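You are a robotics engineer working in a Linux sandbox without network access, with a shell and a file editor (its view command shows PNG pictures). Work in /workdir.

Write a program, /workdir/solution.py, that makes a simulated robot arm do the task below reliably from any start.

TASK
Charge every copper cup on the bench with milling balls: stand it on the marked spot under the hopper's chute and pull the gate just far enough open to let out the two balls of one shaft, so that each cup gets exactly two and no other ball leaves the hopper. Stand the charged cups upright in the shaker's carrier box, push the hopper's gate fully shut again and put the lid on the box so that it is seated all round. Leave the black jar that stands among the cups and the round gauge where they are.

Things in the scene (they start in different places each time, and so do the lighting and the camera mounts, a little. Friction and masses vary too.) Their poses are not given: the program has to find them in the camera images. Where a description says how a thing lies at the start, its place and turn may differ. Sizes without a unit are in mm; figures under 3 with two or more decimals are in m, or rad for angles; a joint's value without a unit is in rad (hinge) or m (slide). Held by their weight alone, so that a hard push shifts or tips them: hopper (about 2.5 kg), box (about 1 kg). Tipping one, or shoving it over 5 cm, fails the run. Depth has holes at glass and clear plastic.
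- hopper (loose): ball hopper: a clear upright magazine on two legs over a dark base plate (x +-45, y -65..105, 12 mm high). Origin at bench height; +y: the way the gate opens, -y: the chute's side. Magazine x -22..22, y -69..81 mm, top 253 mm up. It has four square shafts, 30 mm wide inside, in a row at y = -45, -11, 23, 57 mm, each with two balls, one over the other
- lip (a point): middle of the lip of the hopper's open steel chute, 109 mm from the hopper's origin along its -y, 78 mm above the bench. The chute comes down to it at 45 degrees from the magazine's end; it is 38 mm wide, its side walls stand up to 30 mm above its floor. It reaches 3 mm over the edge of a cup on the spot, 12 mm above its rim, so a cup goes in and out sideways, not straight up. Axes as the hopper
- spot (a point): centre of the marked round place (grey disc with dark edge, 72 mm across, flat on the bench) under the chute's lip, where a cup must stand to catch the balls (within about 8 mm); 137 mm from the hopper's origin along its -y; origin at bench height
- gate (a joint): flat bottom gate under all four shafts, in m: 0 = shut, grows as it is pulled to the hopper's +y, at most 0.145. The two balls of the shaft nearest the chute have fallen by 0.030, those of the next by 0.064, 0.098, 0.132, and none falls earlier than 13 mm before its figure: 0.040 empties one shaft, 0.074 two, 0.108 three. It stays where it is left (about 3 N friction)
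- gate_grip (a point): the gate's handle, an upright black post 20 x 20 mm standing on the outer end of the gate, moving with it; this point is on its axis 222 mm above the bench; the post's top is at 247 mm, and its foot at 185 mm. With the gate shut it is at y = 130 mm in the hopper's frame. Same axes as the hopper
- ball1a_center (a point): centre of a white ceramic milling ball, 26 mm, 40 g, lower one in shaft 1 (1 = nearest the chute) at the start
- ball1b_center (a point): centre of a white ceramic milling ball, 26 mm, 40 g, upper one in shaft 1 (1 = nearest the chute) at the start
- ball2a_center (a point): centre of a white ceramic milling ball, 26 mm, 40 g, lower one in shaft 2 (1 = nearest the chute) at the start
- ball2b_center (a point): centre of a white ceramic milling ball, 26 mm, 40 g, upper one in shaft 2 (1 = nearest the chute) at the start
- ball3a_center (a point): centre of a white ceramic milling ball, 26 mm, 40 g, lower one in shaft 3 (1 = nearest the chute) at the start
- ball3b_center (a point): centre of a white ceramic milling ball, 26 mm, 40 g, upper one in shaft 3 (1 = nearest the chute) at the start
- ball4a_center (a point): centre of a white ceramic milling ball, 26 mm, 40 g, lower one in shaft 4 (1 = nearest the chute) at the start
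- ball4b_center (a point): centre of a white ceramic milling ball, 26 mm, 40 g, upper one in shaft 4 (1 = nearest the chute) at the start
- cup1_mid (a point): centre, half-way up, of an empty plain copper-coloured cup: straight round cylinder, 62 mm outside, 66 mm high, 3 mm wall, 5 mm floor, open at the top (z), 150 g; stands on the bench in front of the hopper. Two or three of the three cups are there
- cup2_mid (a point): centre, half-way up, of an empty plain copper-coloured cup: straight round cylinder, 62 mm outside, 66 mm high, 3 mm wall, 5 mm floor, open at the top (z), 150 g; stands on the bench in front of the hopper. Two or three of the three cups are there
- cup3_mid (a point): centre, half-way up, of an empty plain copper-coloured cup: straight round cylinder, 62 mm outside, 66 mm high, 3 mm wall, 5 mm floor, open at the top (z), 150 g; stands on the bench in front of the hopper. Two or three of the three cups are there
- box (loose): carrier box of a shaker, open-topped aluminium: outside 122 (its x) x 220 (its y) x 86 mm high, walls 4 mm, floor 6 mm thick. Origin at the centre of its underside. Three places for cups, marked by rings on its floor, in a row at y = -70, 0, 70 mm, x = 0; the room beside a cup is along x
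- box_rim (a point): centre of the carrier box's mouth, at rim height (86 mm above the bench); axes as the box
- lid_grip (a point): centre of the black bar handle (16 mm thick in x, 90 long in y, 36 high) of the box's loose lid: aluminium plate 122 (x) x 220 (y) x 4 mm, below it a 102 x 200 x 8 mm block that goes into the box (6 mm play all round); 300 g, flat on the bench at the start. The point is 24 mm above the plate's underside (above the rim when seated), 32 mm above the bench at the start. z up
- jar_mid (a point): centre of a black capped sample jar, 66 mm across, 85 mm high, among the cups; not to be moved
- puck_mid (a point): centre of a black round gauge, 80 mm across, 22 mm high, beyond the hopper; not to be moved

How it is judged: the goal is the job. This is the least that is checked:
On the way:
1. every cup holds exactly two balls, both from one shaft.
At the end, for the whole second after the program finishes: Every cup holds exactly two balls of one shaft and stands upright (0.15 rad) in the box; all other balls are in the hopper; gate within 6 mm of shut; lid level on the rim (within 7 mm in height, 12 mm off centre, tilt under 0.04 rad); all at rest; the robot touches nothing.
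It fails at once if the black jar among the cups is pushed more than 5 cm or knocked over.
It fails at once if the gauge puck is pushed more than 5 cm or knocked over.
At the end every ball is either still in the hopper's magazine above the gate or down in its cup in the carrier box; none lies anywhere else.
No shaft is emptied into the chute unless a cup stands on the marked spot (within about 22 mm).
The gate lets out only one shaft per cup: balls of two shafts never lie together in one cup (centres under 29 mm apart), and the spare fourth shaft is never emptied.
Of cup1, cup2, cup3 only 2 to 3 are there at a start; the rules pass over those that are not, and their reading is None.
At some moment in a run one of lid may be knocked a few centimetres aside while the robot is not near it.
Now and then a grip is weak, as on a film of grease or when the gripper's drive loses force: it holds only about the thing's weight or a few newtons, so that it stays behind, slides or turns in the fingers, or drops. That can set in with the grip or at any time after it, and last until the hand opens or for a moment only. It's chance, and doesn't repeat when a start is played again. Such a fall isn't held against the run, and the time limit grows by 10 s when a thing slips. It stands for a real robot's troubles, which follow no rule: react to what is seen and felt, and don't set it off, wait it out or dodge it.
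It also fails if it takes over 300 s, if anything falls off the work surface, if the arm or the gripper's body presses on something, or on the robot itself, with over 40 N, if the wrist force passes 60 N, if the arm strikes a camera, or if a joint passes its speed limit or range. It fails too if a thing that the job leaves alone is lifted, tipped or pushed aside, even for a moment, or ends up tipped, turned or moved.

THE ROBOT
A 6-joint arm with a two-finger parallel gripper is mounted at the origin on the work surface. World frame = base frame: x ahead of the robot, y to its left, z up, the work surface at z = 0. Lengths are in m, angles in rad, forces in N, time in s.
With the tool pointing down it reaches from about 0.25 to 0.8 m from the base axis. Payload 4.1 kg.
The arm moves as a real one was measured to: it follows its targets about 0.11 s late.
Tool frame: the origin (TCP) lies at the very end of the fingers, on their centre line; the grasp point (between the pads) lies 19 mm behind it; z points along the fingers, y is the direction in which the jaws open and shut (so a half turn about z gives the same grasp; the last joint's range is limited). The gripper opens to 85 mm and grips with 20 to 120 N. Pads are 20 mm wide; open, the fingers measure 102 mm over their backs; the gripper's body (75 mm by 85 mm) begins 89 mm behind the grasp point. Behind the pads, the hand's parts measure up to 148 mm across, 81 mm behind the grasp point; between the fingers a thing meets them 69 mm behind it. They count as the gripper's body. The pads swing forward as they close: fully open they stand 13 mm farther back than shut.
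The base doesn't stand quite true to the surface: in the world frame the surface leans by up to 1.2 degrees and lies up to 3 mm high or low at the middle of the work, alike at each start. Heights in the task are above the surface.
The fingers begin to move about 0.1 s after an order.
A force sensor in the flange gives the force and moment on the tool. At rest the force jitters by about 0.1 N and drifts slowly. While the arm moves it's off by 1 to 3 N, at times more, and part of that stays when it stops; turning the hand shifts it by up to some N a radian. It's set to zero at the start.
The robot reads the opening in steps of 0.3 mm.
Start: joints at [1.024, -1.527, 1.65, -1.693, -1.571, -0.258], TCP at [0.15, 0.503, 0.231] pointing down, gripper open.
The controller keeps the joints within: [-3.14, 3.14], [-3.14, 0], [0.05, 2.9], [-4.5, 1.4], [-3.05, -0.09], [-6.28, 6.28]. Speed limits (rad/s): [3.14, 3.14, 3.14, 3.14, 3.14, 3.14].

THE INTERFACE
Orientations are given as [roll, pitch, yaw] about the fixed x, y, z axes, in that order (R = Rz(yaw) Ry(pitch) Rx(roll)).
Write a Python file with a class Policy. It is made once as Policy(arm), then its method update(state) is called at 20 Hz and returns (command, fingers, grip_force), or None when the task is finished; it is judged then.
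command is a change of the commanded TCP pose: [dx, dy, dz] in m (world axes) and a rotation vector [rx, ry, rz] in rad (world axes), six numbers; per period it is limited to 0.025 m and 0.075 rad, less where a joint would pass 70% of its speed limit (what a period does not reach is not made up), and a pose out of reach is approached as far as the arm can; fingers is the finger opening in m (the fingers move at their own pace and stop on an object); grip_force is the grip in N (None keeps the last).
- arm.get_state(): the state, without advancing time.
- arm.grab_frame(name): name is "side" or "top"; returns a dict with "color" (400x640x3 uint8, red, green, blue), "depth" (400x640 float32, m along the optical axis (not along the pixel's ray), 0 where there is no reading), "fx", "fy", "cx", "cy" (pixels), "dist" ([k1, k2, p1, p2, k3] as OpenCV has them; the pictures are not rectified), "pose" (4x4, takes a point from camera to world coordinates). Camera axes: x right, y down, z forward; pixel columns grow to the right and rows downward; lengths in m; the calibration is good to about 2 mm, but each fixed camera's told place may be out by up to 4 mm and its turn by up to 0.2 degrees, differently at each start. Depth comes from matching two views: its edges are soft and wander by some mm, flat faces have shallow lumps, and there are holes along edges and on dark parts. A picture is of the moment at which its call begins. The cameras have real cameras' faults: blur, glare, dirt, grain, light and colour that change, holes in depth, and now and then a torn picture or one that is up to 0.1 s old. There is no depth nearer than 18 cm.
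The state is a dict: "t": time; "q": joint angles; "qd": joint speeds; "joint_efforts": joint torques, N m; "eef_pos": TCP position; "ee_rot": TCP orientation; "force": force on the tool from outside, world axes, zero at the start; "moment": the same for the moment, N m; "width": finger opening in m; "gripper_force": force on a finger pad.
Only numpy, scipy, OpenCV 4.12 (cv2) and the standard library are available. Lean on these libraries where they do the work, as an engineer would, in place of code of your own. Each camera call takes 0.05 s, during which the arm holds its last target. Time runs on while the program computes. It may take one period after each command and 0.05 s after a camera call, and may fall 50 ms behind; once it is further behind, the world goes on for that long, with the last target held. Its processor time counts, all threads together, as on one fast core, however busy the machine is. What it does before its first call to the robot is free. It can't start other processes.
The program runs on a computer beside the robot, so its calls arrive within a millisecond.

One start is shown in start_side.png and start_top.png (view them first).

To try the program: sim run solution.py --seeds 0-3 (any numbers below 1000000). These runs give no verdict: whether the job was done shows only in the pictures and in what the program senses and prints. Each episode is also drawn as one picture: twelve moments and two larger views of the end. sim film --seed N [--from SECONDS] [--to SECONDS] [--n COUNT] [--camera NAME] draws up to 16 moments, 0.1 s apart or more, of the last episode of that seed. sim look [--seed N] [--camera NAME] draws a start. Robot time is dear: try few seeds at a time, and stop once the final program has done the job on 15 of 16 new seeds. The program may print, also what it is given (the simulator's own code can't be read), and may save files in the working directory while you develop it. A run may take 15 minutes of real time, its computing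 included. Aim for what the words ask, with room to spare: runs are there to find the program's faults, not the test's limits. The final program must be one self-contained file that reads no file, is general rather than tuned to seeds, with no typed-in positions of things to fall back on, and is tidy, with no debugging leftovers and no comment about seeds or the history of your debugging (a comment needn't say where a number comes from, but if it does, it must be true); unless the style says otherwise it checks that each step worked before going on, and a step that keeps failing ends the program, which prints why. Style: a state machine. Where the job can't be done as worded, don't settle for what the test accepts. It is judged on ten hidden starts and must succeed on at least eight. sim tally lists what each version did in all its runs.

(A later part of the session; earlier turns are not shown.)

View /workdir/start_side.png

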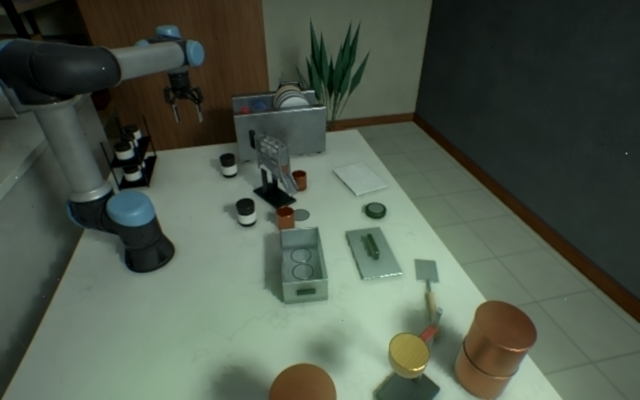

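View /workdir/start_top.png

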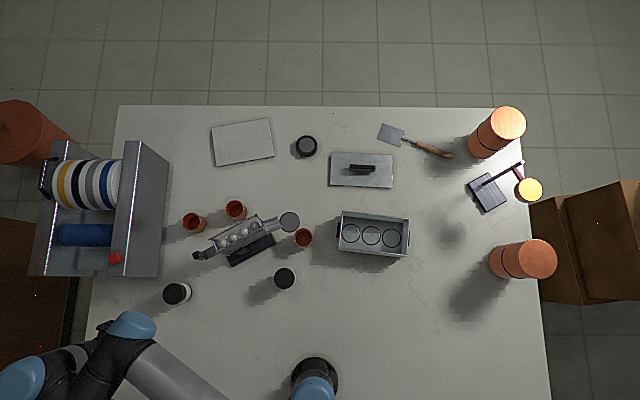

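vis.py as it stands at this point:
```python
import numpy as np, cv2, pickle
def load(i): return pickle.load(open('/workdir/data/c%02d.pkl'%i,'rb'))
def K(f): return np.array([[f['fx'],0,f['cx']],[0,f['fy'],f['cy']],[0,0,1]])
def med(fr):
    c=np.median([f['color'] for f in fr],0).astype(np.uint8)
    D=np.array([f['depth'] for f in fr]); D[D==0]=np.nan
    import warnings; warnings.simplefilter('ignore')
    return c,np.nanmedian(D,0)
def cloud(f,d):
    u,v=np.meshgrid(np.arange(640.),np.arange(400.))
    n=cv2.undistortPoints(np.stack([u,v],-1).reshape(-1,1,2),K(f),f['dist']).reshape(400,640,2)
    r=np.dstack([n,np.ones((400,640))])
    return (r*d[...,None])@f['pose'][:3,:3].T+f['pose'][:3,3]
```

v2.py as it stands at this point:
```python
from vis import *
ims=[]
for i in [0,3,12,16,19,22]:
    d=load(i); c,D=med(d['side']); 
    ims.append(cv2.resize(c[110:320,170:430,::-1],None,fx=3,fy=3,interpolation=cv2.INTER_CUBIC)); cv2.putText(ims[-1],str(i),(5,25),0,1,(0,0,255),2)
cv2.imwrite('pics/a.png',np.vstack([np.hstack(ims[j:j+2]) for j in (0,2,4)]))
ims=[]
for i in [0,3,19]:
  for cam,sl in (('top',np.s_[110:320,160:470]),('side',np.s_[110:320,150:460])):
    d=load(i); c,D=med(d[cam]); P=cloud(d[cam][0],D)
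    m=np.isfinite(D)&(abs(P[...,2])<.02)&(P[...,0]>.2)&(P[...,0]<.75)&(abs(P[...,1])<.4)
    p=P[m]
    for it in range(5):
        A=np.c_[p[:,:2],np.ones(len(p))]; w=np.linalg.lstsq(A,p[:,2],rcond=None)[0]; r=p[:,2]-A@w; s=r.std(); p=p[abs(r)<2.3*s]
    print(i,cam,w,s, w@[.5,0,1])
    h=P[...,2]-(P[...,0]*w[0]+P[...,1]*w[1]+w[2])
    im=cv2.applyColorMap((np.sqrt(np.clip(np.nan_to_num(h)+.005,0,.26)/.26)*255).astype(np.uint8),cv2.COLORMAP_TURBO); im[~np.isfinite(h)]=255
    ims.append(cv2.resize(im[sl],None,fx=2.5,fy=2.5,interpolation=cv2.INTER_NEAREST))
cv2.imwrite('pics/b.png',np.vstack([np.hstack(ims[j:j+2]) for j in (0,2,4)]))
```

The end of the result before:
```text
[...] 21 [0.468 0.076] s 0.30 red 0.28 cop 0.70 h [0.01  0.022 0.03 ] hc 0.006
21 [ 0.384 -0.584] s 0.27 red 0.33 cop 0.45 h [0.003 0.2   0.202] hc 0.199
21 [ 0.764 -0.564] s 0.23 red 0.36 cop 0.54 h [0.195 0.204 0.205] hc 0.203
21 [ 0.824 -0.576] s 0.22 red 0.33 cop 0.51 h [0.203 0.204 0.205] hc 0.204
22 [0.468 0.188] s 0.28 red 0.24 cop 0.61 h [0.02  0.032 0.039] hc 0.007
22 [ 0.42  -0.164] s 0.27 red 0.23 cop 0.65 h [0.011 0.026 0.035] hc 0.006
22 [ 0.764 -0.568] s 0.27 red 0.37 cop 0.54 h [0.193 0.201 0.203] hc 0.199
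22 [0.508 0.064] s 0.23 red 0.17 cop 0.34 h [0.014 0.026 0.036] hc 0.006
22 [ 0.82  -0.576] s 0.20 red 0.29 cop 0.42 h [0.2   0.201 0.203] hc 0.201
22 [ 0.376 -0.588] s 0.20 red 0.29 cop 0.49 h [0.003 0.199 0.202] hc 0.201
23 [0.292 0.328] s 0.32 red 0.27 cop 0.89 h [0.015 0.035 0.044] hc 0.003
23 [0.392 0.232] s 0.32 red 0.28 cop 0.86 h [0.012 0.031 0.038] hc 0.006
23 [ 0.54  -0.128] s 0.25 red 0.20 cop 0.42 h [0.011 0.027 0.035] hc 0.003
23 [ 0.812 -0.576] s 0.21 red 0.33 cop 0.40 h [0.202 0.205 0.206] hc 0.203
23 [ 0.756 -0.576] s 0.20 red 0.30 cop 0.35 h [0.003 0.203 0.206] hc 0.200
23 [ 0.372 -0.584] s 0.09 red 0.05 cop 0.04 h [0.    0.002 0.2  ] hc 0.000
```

```bash
cd /workdir; mkdir -p exp; cat > exp1.py <<'E'
import numpy as np, pickle
from scipy.spatial.transform import Rotation as R
class Policy:
    def __init__(s, arm):
        s.arm=arm; s.g=s.run(); s.log=[]; s.w=.085; s.fr=[]
    def update(s, st):
        s.st=st
        try: c=next(s.g)
        except StopIteration:
            pickle.dump((s.log,s.fr),open('/workdir/exp/e1.pkl','wb')); return None
        s.log.append((s.tag,s.p.copy(),st)); return c,s.w,40
    def hold(s,n):
        for i in range(n): yield np.zeros(6)
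    def go(s,p,r,T):
        n=int(T*20); p0=s.p.copy(); rv=(r*s.r.inv()).as_rotvec(); last=0
        for i in range(1,n+1):
            u=(1-np.cos(np.pi*i/n))/2; d=u-last; last=u
            s.p=p0+u*(p-p0); yield np.r_[d*(p-p0),d*rv]
        s.r=r
        yield from s.hold(12)
    def run(s):
        s.p=s.st['eef_pos'].copy(); s.r=R.from_euler('xyz',s.st['ee_rot']); s.tag='move'
        dn=lambda y:R.from_euler('xyz',[np.pi,0,y])
        yield from s.go(s.p+[0,0,.1],s.r,.8)
        yield from s.go(np.array([.35,0,.33]),dn(np.pi/2),2)
        yield from s.go(np.array([.35,-.5,.42]),dn(np.pi/2),2)
        for w in (.085,.068,.02):
            s.w=w; s.tag='w'; yield from s.hold(18)
            s.fr.append((s.st,[s.arm.grab_frame('side') for i in range(3)]))
        s.w=.085; s.tag='move'
        yield from s.go(s.p.copy(),dn(0),1.8)
        s.fr.append((s.st,[s.arm.grab_frame('side') for i in range(3)]))
        s.w=0
        yield from s.go(np.array([.32,-.08,.2]),dn(0),2)
        yield from s.go(np.array([.32,-.08,.012]),dn(0),1.2)
        s.tag='touch'; f0=s.st['force'][2]
        for i in range(80):
            if s.st['force'][2]-f0>4: break
            s.p=s.p+[0,0,-.0003]; yield np.array([0,0,-.0003,0,0,0])
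        yield from s.hold(8)
        yield from s.go(s.p+[0,0,.03],s.r,.5)
E
sim run exp1.py --seeds 3; cat > a1.py <<'E'
from vis import *
from scipy.spatial.transform import Rotation as R
np.set_printoptions(precision=4,suppress=True,linewidth=170)
log,fr=pickle.load(open('exp/e1.pkl','rb'))
for k,(tag,p,st) in enumerate(log):
    if (tag=='touch') or k%4==0: print(tag,'%.2f'%st['t'],p,(st['eef_pos']-p)*1e3,st['force'].round(1),round(st['width'],4),round(st['gripper_force'],1))
ims=[]
for st,f in fr:
    c,D=med(f); f=f[0]; Rm=R.from_euler('xyz',st['ee_rot']).as_matrix()
    a,s=np.meshgrid(np.arange(-.1,.1,.0004),np.arange(.32,-.02,-.0004))
    P=st['eef_pos']+a[...,None]*np.array([1,0,0])+s[...,None]*np.array([0,0,1])
    T=np.linalg.inv(f['pose']); uv=cv2.projectPoints(P.reshape(-1,3),cv2.Rodrigues(T[:3,:3])[0],T[:3,3],K(f),f['dist'])[0].reshape(a.shape+(2,)).astype(np.float32)
    im=cv2.remap(((c/255.)**.6*255).astype(np.uint8)[...,::-1],uv,None,cv2.INTER_CUBIC)
    for k in range(-80,100,20): cv2.line(im,(250+int(k*2.5),0),(250+int(k*2.5),850),(0,200,200)); cv2.putText(im,str(k),(250+int(k*2.5),12),0,.4,(0,255,255))
    for k in range(0,320,20): cv2.line(im,(0,800-int(k*2.5)),(500,800-int(k*2.5)),(0,200,200)); cv2.putText(im,str(k),(0,800-int(k*2.5)),0,.4,(0,255,255))
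    ims.append(im)
cv2.imwrite('pics/a.png',np.hstack(ims))
E
python3 a1.py
```

View /workdir/pics/a.png

```text
seed 3: ran (21.7 s)
  peaks (forces smoothed over 0.04 s; joint_speed as a share of its limit): {'wrist_N': 38.78, 'joint_speed': 0.49}
seed 3 drawn, picture: /workdir/pics/film_25_3.png
1 run
move 0.00 [0.1495 0.5032 0.2321] [ 0.      0.     -0.9607] [0. 0. 0.] 0.0853 0.0
move 0.20 [0.1495 0.5032 0.2534] [ -0.0774  -0.1271 -17.6848] [-0.4 -0.6 -0.7] 0.0851 0.0
move 0.40 [0.1495 0.5032 0.2909] [  0.0107   0.0175 -29.1928] [-0.2 -0.4 -1.4] 0.0851 0.0
move 0.60 [0.1495 0.5032 0.3227] [  0.1095   0.1799 -23.6916] [-0.5  0.2 -1. ] 0.0851 0.0
move 0.80 [0.1495 0.5032 0.3312] [ 0.1099  0.1806 -5.3014] [ 0.  -0.3 -0.7] 0.0851 0.0
move 1.00 [0.1495 0.5032 0.3312] [ 0.0211  0.0347 -0.123 ] [ 0.1 -0.5 -1.7] 0.0851 0.0
move 1.20 [0.1495 0.5032 0.3312] [0.0026 0.0042 0.0023] [ 0.4 -0.6 -1.8] 0.0851 0.0
move 1.40 [0.1498 0.5025 0.3312] [-0.3087  0.7762  0.0075] [ 0.3 -0.5 -2.2] 0.0851 0.0
move 1.60 [0.1571 0.4841 0.3311] [-6.0861 15.2745 -0.0693] [-0.9 -0.1 -0.4] 0.0851 0.0
move 1.80 [0.1735 0.443  0.331 ] [-12.8854  32.6518   0.0227] [-0.5  0.1 -1.1] 0.0851 0.0
move 2.00 [0.1974 0.3831 0.3309] [-18.2884  46.9006   0.2318] [-1.1  0.5 -0. ] 0.0851 0.0
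move 2.20 [0.2264 0.3104 0.3307] [-21.7959  56.5411   0.4058] [-1.2  1.4 -0.9] 0.0851 0.0
move 2.40 [0.2576 0.2319 0.3305] [-23.1629  60.6995   0.447 ] [-0.2 -0.6  0.1] 0.0851 0.0
move 2.60 [0.2881 0.1553 0.3304] [-22.3975  59.0661   0.3552] [ 0.2  0.3 -1.4] 0.0851 0.0
move 2.80 [0.3149 0.0882 0.3302] [-19.5479  51.7088   0.2758] [-0.6 -1.2 -1.1] 0.0851 0.0
move 3.00 [0.3352 0.0371 0.3301] [-14.8683  39.1196   0.1378] [-1.1 -0.7 -1.7] 0.0851 0.0
move 3.20 [0.3472 0.007  0.33  ] [-8.6651 22.5633  0.0394] [ 0.2 -0.4 -0.5] 0.0851 0.0
move 3.40 [0.35 0.   0.33] [-1.7757  4.5996 -0.0679] [-0.8 -1.4 -0.9] 0.0851 0.0
move 3.60 [0.35 0.   0.33] [-0.0532  0.1073 -0.0166] [-0.8  0.3 -0.9] 0.0851 0.0
move 3.80 [0.35 0.   0.33] [0.0012 0.0006 0.0002] [-0.8  0.2 -1. ] 0.0851 0.0
move 4.00 [ 0.35   -0.0008  0.3301] [ 0.0012  0.7713 -0.1386] [-0.9  0.4 -0.9] 0.0851 0.0
move 4.20 [ 0.35   -0.019   0.3334] [-0.0198 15.2119 -2.7181] [-0.   1.3 -0.7] 0.0851 0.0
move 4.40 [ 0.35   -0.0599  0.3408] [ 0.1127 32.5075 -5.7995] [-0.3  0.8 -0.4] 0.0851 0.0
move 4.60 [ 0.35   -0.1194  0.3515] [ 0.3605 46.7711 -8.3023] [-0.2  1.5 -0.3] 0.0851 0.0
move 4.80 [ 0.35   -0.1916  0.3645] [ 0.599  56.4981 -9.958 ] [-0.7  1.6 -2.5] 0.0851 0.0
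move 5.00 [ 0.35   -0.2696  0.3785] [  0.6922  60.6786 -10.5879] [-0.2 -0.1 -1.4] 0.0851 0.0
move 5.20 [ 0.35   -0.3457  0.3922] [  0.6222  58.8554 -10.1811] [-1.  -0.3 -1.4] 0.0851 0.0
move 5.40 [ 0.35   -0.4124  0.4042] [ 0.4524 51.2044 -8.8279] [-0.4  0.2 -0.5] 0.0851 0.0
move 5.60 [ 0.35   -0.4632  0.4134] [ 0.2665 38.5315 -6.6899] [-0.4 -0.8 -1.1] 0.0851 0.0
move 5.80 [ 0.35   -0.4931  0.4188] [ 0.0964 22.1383 -3.9803] [-0.6 -0.9 -1.1] 0.0851 0.0
move 6.00 [ 0.35 -0.5   0.42] [-0.0216  4.3931 -1.0337] [-1.1 -0.  -1.1] 0.0851 0.0
move 6.20 [ 0.35 -0.5   0.42] [-0.0157  0.0601 -0.1484] [-0.2  0.6 -0.3] 0.0851 0.0
move 6.40 [ 0.35 -0.5   0.42] [-0.001  -0.0035 -0.0034] [-0.2  0.6 -0.4] 0.0851 0.0
w 6.60 [ 0.35 -0.5   0.42] [0.0042 0.0025 0.0009] [-0.4  0.8 -0.2] 0.0851 0.0
w 6.80 [ 0.35 -0.5   0.42] [0.0042 0.0025 0.0009] [-0.4  0.4 -0.2] 0.0851 0.0
w 7.00 [ 0.35 -0.5   0.42] [0.0042 0.0025 0.0009] [-0.2  0.6 -0.3] 0.0851 0.0
w 7.20 [ 0.35 -0.5   0.42] [0.0042 0.0025 0.0009] [-0.4  0.8 -0.2] 0.0851 0.0
w 7.40 [ 0.35 -0.5   0.42] [0.0049 0.0009 0.0063] [-0.2  0.6 -0.5] 0.0851 0.0
w 7.75 [ 0.35 -0.5   0.42] [0.0042 0.0025 0.0009] [-0.2  0.7 -0.4] 0.0851 0.0
w 7.95 [ 0.35 -0.5   0.42] [ 0.0028  0.0059 -0.0003] [-0.5  0.6 -0.4] 0.0681 0.0
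w 8.15 [ 0.35 -0.5   0.42] [0.0042 0.0025 0.0009] [-0.2  0.6 -0.5] 0.0681 0.0
w 8.35 [ 0.35 -0.5   0.42] [0.0049 0.0009 0.0063] [-0.1  0.6 -0.6] 0.0681 0.0
w 8.55 [ 0.35 -0.5   0.42] [0.0042 0.0025 0.0009] [-0.4  0.3 -0.5] 0.0681 0.0
w 8.90 [ 0.35 -0.5   0.42] [0.0042 0.0025 0.0009] [-0.3  0.7 -0.7] 0.0545 0.0
w 9.10 [ 0.35 -0.5   0.42] [-0.0011 -0.0033  0.0063] [-0.2  0.8 -0.5] 0.0247 0.0
w 9.30 [ 0.35 -0.5   0.42] [-0.0018 -0.0017  0.0009] [-0.4  0.9 -0.3] 0.02 0.0
w 9.50 [ 0.35 -0.5   0.42] [0.0042 0.0025 0.0009] [-0.3  0.6 -0.4] 0.02 0.0
move 9.85 [ 0.35 -0.5   0.42] [0.0042 0.0025 0.0009] [-0.4  0.8 -0.5] 0.02 0.0
move 10.05 [ 0.35 -0.5   0.42] [0.0042 0.0025 0.0009] [-0.6  0.6 -1.3] 0.0483 0.0
move 10.25 [ 0.35 -0.5   0.42] [-0.0018 -0.0017  0.0009] [-0.4 -0.8 -1.2] 0.0784 0.0
move 10.45 [ 0.35 -0.5   0.42] [0.003  0.0053 0.008 ] [-0.9 -0.3 -0.9] 0.0851 0.0
move 10.65 [ 0.35 -0.5   0.42] [-0.003   0.0011  0.008 ] [-0.6 -0.2 -2.6] 0.0851 0.0
move 10.85 [ 0.35 -0.5   0.42] [-0.0022 -0.0007  0.0037] [ 0.8 -0.1 -1.1] 0.0851 0.0
move 11.05 [ 0.35 -0.5   0.42] [0.0038 0.0035 0.0037] [-0.3 -0.9 -0.5] 0.0851 0.0
move 11.25 [ 0.35 -0.5   0.42] [0.0038 0.0035 0.0037] [-0.3 -0.6 -1.5] 0.0851 0.0
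move 11.45 [ 0.35 -0.5   0.42] [-0.0022 -0.0007  0.0037] [-0.3 -0.7 -1.3] 0.0851 0.0
move 11.65 [ 0.35 -0.5   0.42] [0.0038 0.0035 0.0037] [-0.  -1.3 -0.9] 0.0851 0.0
move 11.85 [ 0.35 -0.5   0.42] [0.0038 0.0035 0.0037] [-0.3 -1.6 -1.2] 0.0851 0.0
move 12.05 [ 0.35 -0.5   0.42] [0.0038 0.0035 0.0037] [-0.3 -1.6 -1.3] 0.0851 0.0
move 12.40 [ 0.3496 -0.4942  0.417 ] [ 0.4424 -5.5002  2.8631] [-0.1 -2.2 -0.4] 0.0851 0.0
move 12.60 [ 0.3478 -0.4691  0.4038] [  1.457  -20.4128  10.4759] [ 0.1 -3.2 -0.2] 0.0565 0.0
move 12.80 [ 0.3447 -0.4264  0.3814] [  2.5082 -33.8801  17.71  ] [ 0.1 -3.2 -0.3] 0.0265 0.0
move 13.00 [ 0.3407 -0.3704  0.3521] [  3.3422 -43.9712  23.2232] [-0.2 -2.8 -0.6] 0.0003 0.0
move 13.20 [ 0.3362 -0.3065  0.3186] [  3.8624 -49.6992  26.3776] [-0.2 -2.  -0.6] 0.0 0.0
move 13.40 [ 0.3315 -0.241   0.2843] [  4.0125 -50.5679  26.896 ] [-0.8 -2.7  0.2] 0.0 0.0
move 13.60 [ 0.3272 -0.1803  0.2525] [  3.7571 -46.5259  24.7473] [ 0.2 -2.3 -2.1] 0.0 0.0
move 13.80 [ 0.3236 -0.1303  0.2264] [  3.0949 -37.9906  20.1726] [-0.6 -1.6 -0.2] 0.0 0.0
move 14.00 [ 0.3211 -0.096   0.2084] [  2.0766 -25.7696  13.6561] [-0.2 -1.2 -0.5] 0.0 0.0
move 14.20 [ 0.32   -0.0806  0.2003] [  0.8534 -11.0109   5.8525] [ 0.4 -1.3 -1.6] 0.0 0.0
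move 14.40 [ 0.32 -0.08  0.2 ] [ 0.0434 -0.6745  0.4263] [ 0.3 -2.7 -1.1] 0.0 0.0
move 14.60 [ 0.32 -0.08  0.2 ] [ 0.0018 -0.0035  0.0162] [-0.5 -2.3 -0.9] 0.0 0.0
move 14.80 [ 0.32 -0.08  0.2 ] [0.0024 0.0052 0.0058] [-0.3 -2.3 -0.8] 0.0 0.0
move 15.00 [ 0.32   -0.08    0.1928] [ 0.0365 -0.0262  6.8178] [-0.6 -2.3 -0.6] 0.0 0.0
move 15.20 [ 0.32   -0.08    0.1632] [ 0.199  -0.1485 23.773 ] [-0.2 -2.2  1.4] 0.0 0.0
move 15.40 [ 0.32   -0.08    0.1183] [ 0.3178 -0.2367 35.1331] [ 0.5 -1.4 -1.1] 0.0 0.0
move 15.60 [ 0.32 -0.08  0.07] [ 0.3906 -0.289  37.0558] [ 0.  -1.1 -0.9] 0.0 0.0
move 15.80 [ 0.32   -0.08    0.0314] [ 0.2738 -0.207  29.0551] [ 0.4 -2.2 -0.5] 0.0 0.0
move 16.00 [ 0.32   -0.08    0.0128] [-0.01    0.0057 13.3076] [ 0.7 -1.8 -2. ] 0.0 0.0
move 16.20 [ 0.32  -0.08   0.012] [-0.1362  0.0951  0.8209] [ 0.2 -1.8 -0.5] 0.0 0.0
move 16.40 [ 0.32  -0.08   0.012] [-0.0185  0.0122  0.0128] [-0.2 -2.1  0.1] 0.0 0.0
move 16.60 [ 0.32  -0.08   0.012] [0.0014 0.0014 0.0033] [-0.3 -1.7 -0.2] 0.0 0.0
touch 16.70 [ 0.32   -0.08    0.0117] [0.0001 0.0023 0.3033] [-0.  -1.8  0.3] 0.0 0.0
touch 16.75 [ 0.32   -0.08    0.0114] [0.0034 0.0044 0.5925] [-0.1 -2.   0.1] 0.0 0.0
touch 16.80 [ 0.32   -0.08    0.0111] [ 0.0153 -0.0049  0.792 ] [-0.  -1.9 -0.4] 0.0 0.0
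touch 16.85 [ 0.32   -0.08    0.0108] [ 0.0157 -0.0052  0.8814] [-0.2 -1.9 -0.5] 0.0 0.0
touch 16.90 [ 0.32   -0.08    0.0105] [ 0.0115 -0.0066  0.9158] [-0.1 -1.6 -0. ] 0.0 0.0
touch 16.95 [ 0.32   -0.08    0.0102] [ 0.0079 -0.0038  0.9301] [-0.5 -1.3  0. ] 0.0 0.0
touch 17.00 [ 0.32   -0.08    0.0099] [0.0029 0.0048 0.9289] [-0.1 -1.4  0.1] 0.0 0.0
touch 17.05 [ 0.32   -0.08    0.0096] [0.0066 0.0019 0.9351] [-0.1 -1.2 -0.1] 0.0 0.0
touch 17.10 [ 0.32   -0.08    0.0093] [0.0031 0.0047 0.9331] [ 0.3 -1.5 -0. ] 0.0 0.0
touch 17.15 [ 0.32  -0.08   0.009] [ 0.0066 -0.0027  0.9371] [ 0.6 -1.5  0.1] 0.0 0.0
touch 17.20 [ 0.32   -0.08    0.0087] [-0.0013 -0.0012  0.9318] [ 0.7 -0.9  0.1] 0.0 0.0
touch 17.25 [ 0.32   -0.08    0.0084] [ 0.0025 -0.0042  0.9361] [ 0.5 -1.2 -0.1] 0.0 0.0
touch 17.30 [ 0.32   -0.08    0.0081] [0.0024 0.0052 0.9323] [ 0.5 -1.5  0.1] 0.0 0.0
touch 17.35 [ 0.32   -0.08    0.0078] [0.0002 0.0069 0.9322] [ 0.4 -1.2  0.2] 0.0 0.0
touch 17.40 [ 0.32   -0.08    0.0075] [0.0045 0.0036 0.9346] [-0.4 -1.2 -0.2] 0.0 0.0
touch 17.45 [ 0.32   -0.08    0.0072] [-0.0022  0.0041  0.9313] [ 0.2 -1.4 -0.2] 0.0 0.0
touch 17.50 [ 0.32   -0.08    0.0069] [ 0.0005 -0.0026  0.934 ] [ 0.1 -1.5 -0.4] 0.0 0.0
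touch 17.55 [ 0.32   -0.08    0.0066] [0.0027 0.005  0.9321] [ 0.1 -1.6 -0.6] 0.0 0.0
touch 17.60 [ 0.32   -0.08    0.0063] [ 0.0034 -0.0003  0.9351] [ 0.5 -1.5 -0.3] 0.0 0.0
touch 17.65 [ 0.32  -0.08   0.006] [-0.0008  0.003   0.93  ] [ 0.6 -1.7 -0.5] 0.0 0.0
touch 17.70 [ 0.32   -0.08    0.0057] [-0.0001  0.0026  0.9321] [ 0.6 -1.3 -0.4] 0.0 0.0
touch 17.75 [ 0.32   -0.08    0.0054] [-0.0009  0.0031  0.932 ] [ 0.5 -1.6 -0.1] 0.0 0.0
touch 17.80 [ 0.32   -0.08    0.0051] [0.0016 0.0058 0.9321] [ 0.3 -1.5 -0.1] 0.0 0.0
touch 17.85 [ 0.32   -0.08    0.0048] [ 0.0011 -0.0031  0.9335] [ 0.5 -0.9 -0.2] 0.0 0.0
touch 17.90 [ 0.32   -0.08    0.0045] [0.0009 0.0063 0.9326] [ 0.4 -1.7 -0.3] 0.0 0.0
touch 17.95 [ 0.32   -0.08    0.0042] [0.0016 0.0058 0.9307] [ 0.4 -1.3 -0.3] 0.0 0.0
touch 18.00 [ 0.32   -0.08    0.0039] [0.0004 0.0067 0.9314] [ 0.6 -1.5 -0.3] 0.0 0.0
touch 18.05 [ 0.32   -0.08    0.0036] [0.0058 0.0025 0.9345] [ 0.  -2.2 -0.5] 0.0 0.0
touch 18.10 [ 0.32   -0.08    0.0033] [0.0025 0.0051 0.9319] [-0.  -1.8 -0.3] 0.0 0.0
touch 18.15 [ 0.32  -0.08   0.003] [0.0033 0.0045 0.9342] [ 0.7 -2.3  0.1] 0.0 0.0
touch 18.20 [ 0.32   -0.08    0.0027] [0.0062 0.0022 0.9342] [ 0.9 -2.5  0. ] 0.0 0.0
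touch 18.25 [ 0.32   -0.08    0.0024] [0.0019 0.0055 0.932 ] [ 0.8 -2.6 -0.1] 0.0 0.0
touch 18.30 [ 0.32   -0.08    0.0021] [0.0002 0.0069 0.9313] [ 1.2 -2.  -0.3] 0.0 0.0
touch 18.35 [ 0.32   -0.08    0.0018] [0.0012 0.0016 0.9317] [ 1.1 -2.2  0.3] 0.0 0.0
touch 18.40 [ 0.32   -0.08    0.0015] [0.0052 0.003  0.9359] [ 0.9 -2.7 -0.2] 0.0 0.0
touch 18.45 [ 0.32   -0.08    0.0012] [-0.0013  0.0034  0.932 ] [ 1.  -2.5 -0.6] 0.0 0.0
touch 18.50 [ 0.32   -0.08    0.0009] [-0.0004  0.0026  0.9329] [ 0.9 -2.7 -0.5] 0.0 0.0
touch 18.55 [ 0.32   -0.08    0.0006] [ 0.0045 -0.001   0.9351] [ 1.1 -2.4 -0.8] 0.0 0.0
touch 18.60 [ 0.32   -0.08    0.0003] [0.0057 0.0026 0.9363] [ 0.7 -2.1 -0.6] 0.0 0.0
touch 18.65 [ 0.32 -0.08  0.  ] [0.0015 0.0059 0.9307] [ 0.9 -2.  -0.8] 0.0 0.0
touch 18.70 [ 0.32   -0.08   -0.0003] [0.0011 0.0062 0.9322] [ 0.2 -1.4 -0.7] 0.0 0.0
touch 18.75 [ 0.32   -0.08   -0.0006] [0.0007 0.0019 0.9314] [ 0.4 -1.9 -0.8] 0.0 0.0
touch 18.80 [ 0.32   -0.08   -0.0009] [0.0026 0.0005 0.9345] [ 0.5 -1.5 -0.7] 0.0 0.0
touch 18.85 [ 0.32   -0.08   -0.0012] [-0.0003  0.0026  0.9305] [ 0.5 -1.5 -0.7] 0.0 0.0
touch 18.90 [ 0.32   -0.08   -0.0012] [ 0.0181 -0.0165  0.6548] [-2.2 -0.3  9.1] 0.0 4.7
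touch 18.95 [ 0.32   -0.08   -0.0012] [ 0.0674 -0.1213  0.5604] [-9.5  4.4 26.7] 0.0 13.7
touch 19.00 [ 0.32   -0.08   -0.0012] [ 0.084  -0.1585  0.5314] [-11.9   6.1  33. ] 0.0 16.7
touch 19.05 [ 0.32   -0.08   -0.0012] [ 0.0956 -0.1634  0.5287] [-13.    6.5  34.3] 0.0 17.4
touch 19.10 [ 0.32   -0.08   -0.0012] [ 0.1    -0.1672  0.5281] [-13.    6.5  34.7] 0.0 17.6
touch 19.15 [ 0.32   -0.08   -0.0012] [ 0.1051 -0.1712  0.5344] [-13.2   6.6  34.5] 0.0 17.6
touch 19.20 [ 0.32   -0.08   -0.0012] [ 0.107  -0.1727  0.5359] [-13.1   6.6  34.5] 0.0 17.6
touch 19.25 [ 0.32   -0.08   -0.0012] [ 0.1044 -0.1707  0.5325] [-13.1   6.6  34.8] 0.0 17.6
touch 19.30 [ 0.32   -0.08   -0.0005] [ 0.1053 -0.1668 -0.2017] [-13.4   6.7  34.9] 0.0 17.6
touch 19.35 [ 0.32   -0.08    0.0017] [ 0.0962 -0.1596 -2.317 ] [-12.4   6.   31.7] 0.0 16.1
touch 19.40 [ 0.32  -0.08   0.005] [ 0.0259 -0.0479 -5.4795] [-3.1  0.1  6. ] 0.0 3.5
touch 19.45 [ 0.32   -0.08    0.0092] [-0.0379  0.0501 -8.8636] [ 0.2 -1.8 -1.3] 0.0 0.0
touch 19.50 [ 0.32   -0.08    0.0138] [ -0.112    0.0946 -11.5473] [ 0.4 -2.5 -2.2] 0.0 0.0
touch 19.55 [ 0.32   -0.08    0.0184] [ -0.1189   0.0908 -13.1438] [ 0.9 -1.9 -1.5] 0.0 0.0
touch 19.60 [ 0.32   -0.08    0.0226] [ -0.086    0.0558 -13.4691] [-0.4 -2.2 -1.8] 0.0 0.0
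touch 19.65 [ 0.32   -0.08    0.0259] [ -0.0233   0.0161 -12.4751] [ 0.9 -1.6 -0.4] 0.0 0.0
touch 19.70 [ 0.32   -0.08    0.0281] [  0.0459  -0.0288 -10.257 ] [ 0.7 -1.1 -0.5] 0.0 0.0
touch 19.75 [ 0.32   -0.08    0.0288] [ 0.1055 -0.0708 -7.0342] [ 0.3 -2.1 -0.5] 0.0 0.0
touch 19.80 [ 0.32   -0.08    0.0288] [ 0.1522 -0.1027 -3.8545] [ 0.3 -1.6 -0.9] 0.0 0.0
touch 19.85 [ 0.32   -0.08    0.0288] [ 0.1786 -0.1188 -1.7504] [ 0.7 -2.  -0.4] 0.0 0.0
touch 19.90 [ 0.32   -0.08    0.0288] [ 0.1602 -0.109  -0.6729] [ 0.8 -1.4 -0.1] 0.0 0.0
touch 19.95 [ 0.32   -0.08    0.0288] [ 0.1045 -0.0747 -0.2346] [ 0.3 -1.  -0.6] 0.0 0.0
touch 20.00 [ 0.32   -0.08    0.0288] [ 0.0599 -0.0351 -0.0777] [ 0.2 -0.7 -0.1] 0.0 0.0
touch 20.05 [ 0.32   -0.08    0.0288] [ 0.0364 -0.0214 -0.0183] [ 0.3 -1.1 -0.5] 0.0 0.0
touch 20.10 [ 0.32   -0.08    0.0288] [ 0.0329 -0.0187  0.004 ] [ 0.4 -1.3 -0.9] 0.0 0.0
touch 20.15 [ 0.32   -0.08    0.0288] [ 0.0089 -0.0045  0.0007] [ 0.1 -1.3 -0.9] 0.0 0.0
touch 20.20 [ 0.32   -0.08    0.0288] [ 0.0049 -0.0014  0.0044] [ 0.3 -1.1 -0.8] 0.0 0.0
touch 20.25 [ 0.32   -0.08    0.0288] [0.0059 0.0025 0.0044] [ 0.3 -1.2 -0.9] 0.0 0.0
touch 20.30 [ 0.32   -0.08    0.0288] [0.002  0.0009 0.0032] [ 0.2 -1.1 -0.6] 0.0 0.0
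touch 20.35 [ 0.32   -0.08    0.0288] [0.003  0.0048 0.0032] [-0.2 -1.1 -0.9] 0.0 0.0
```

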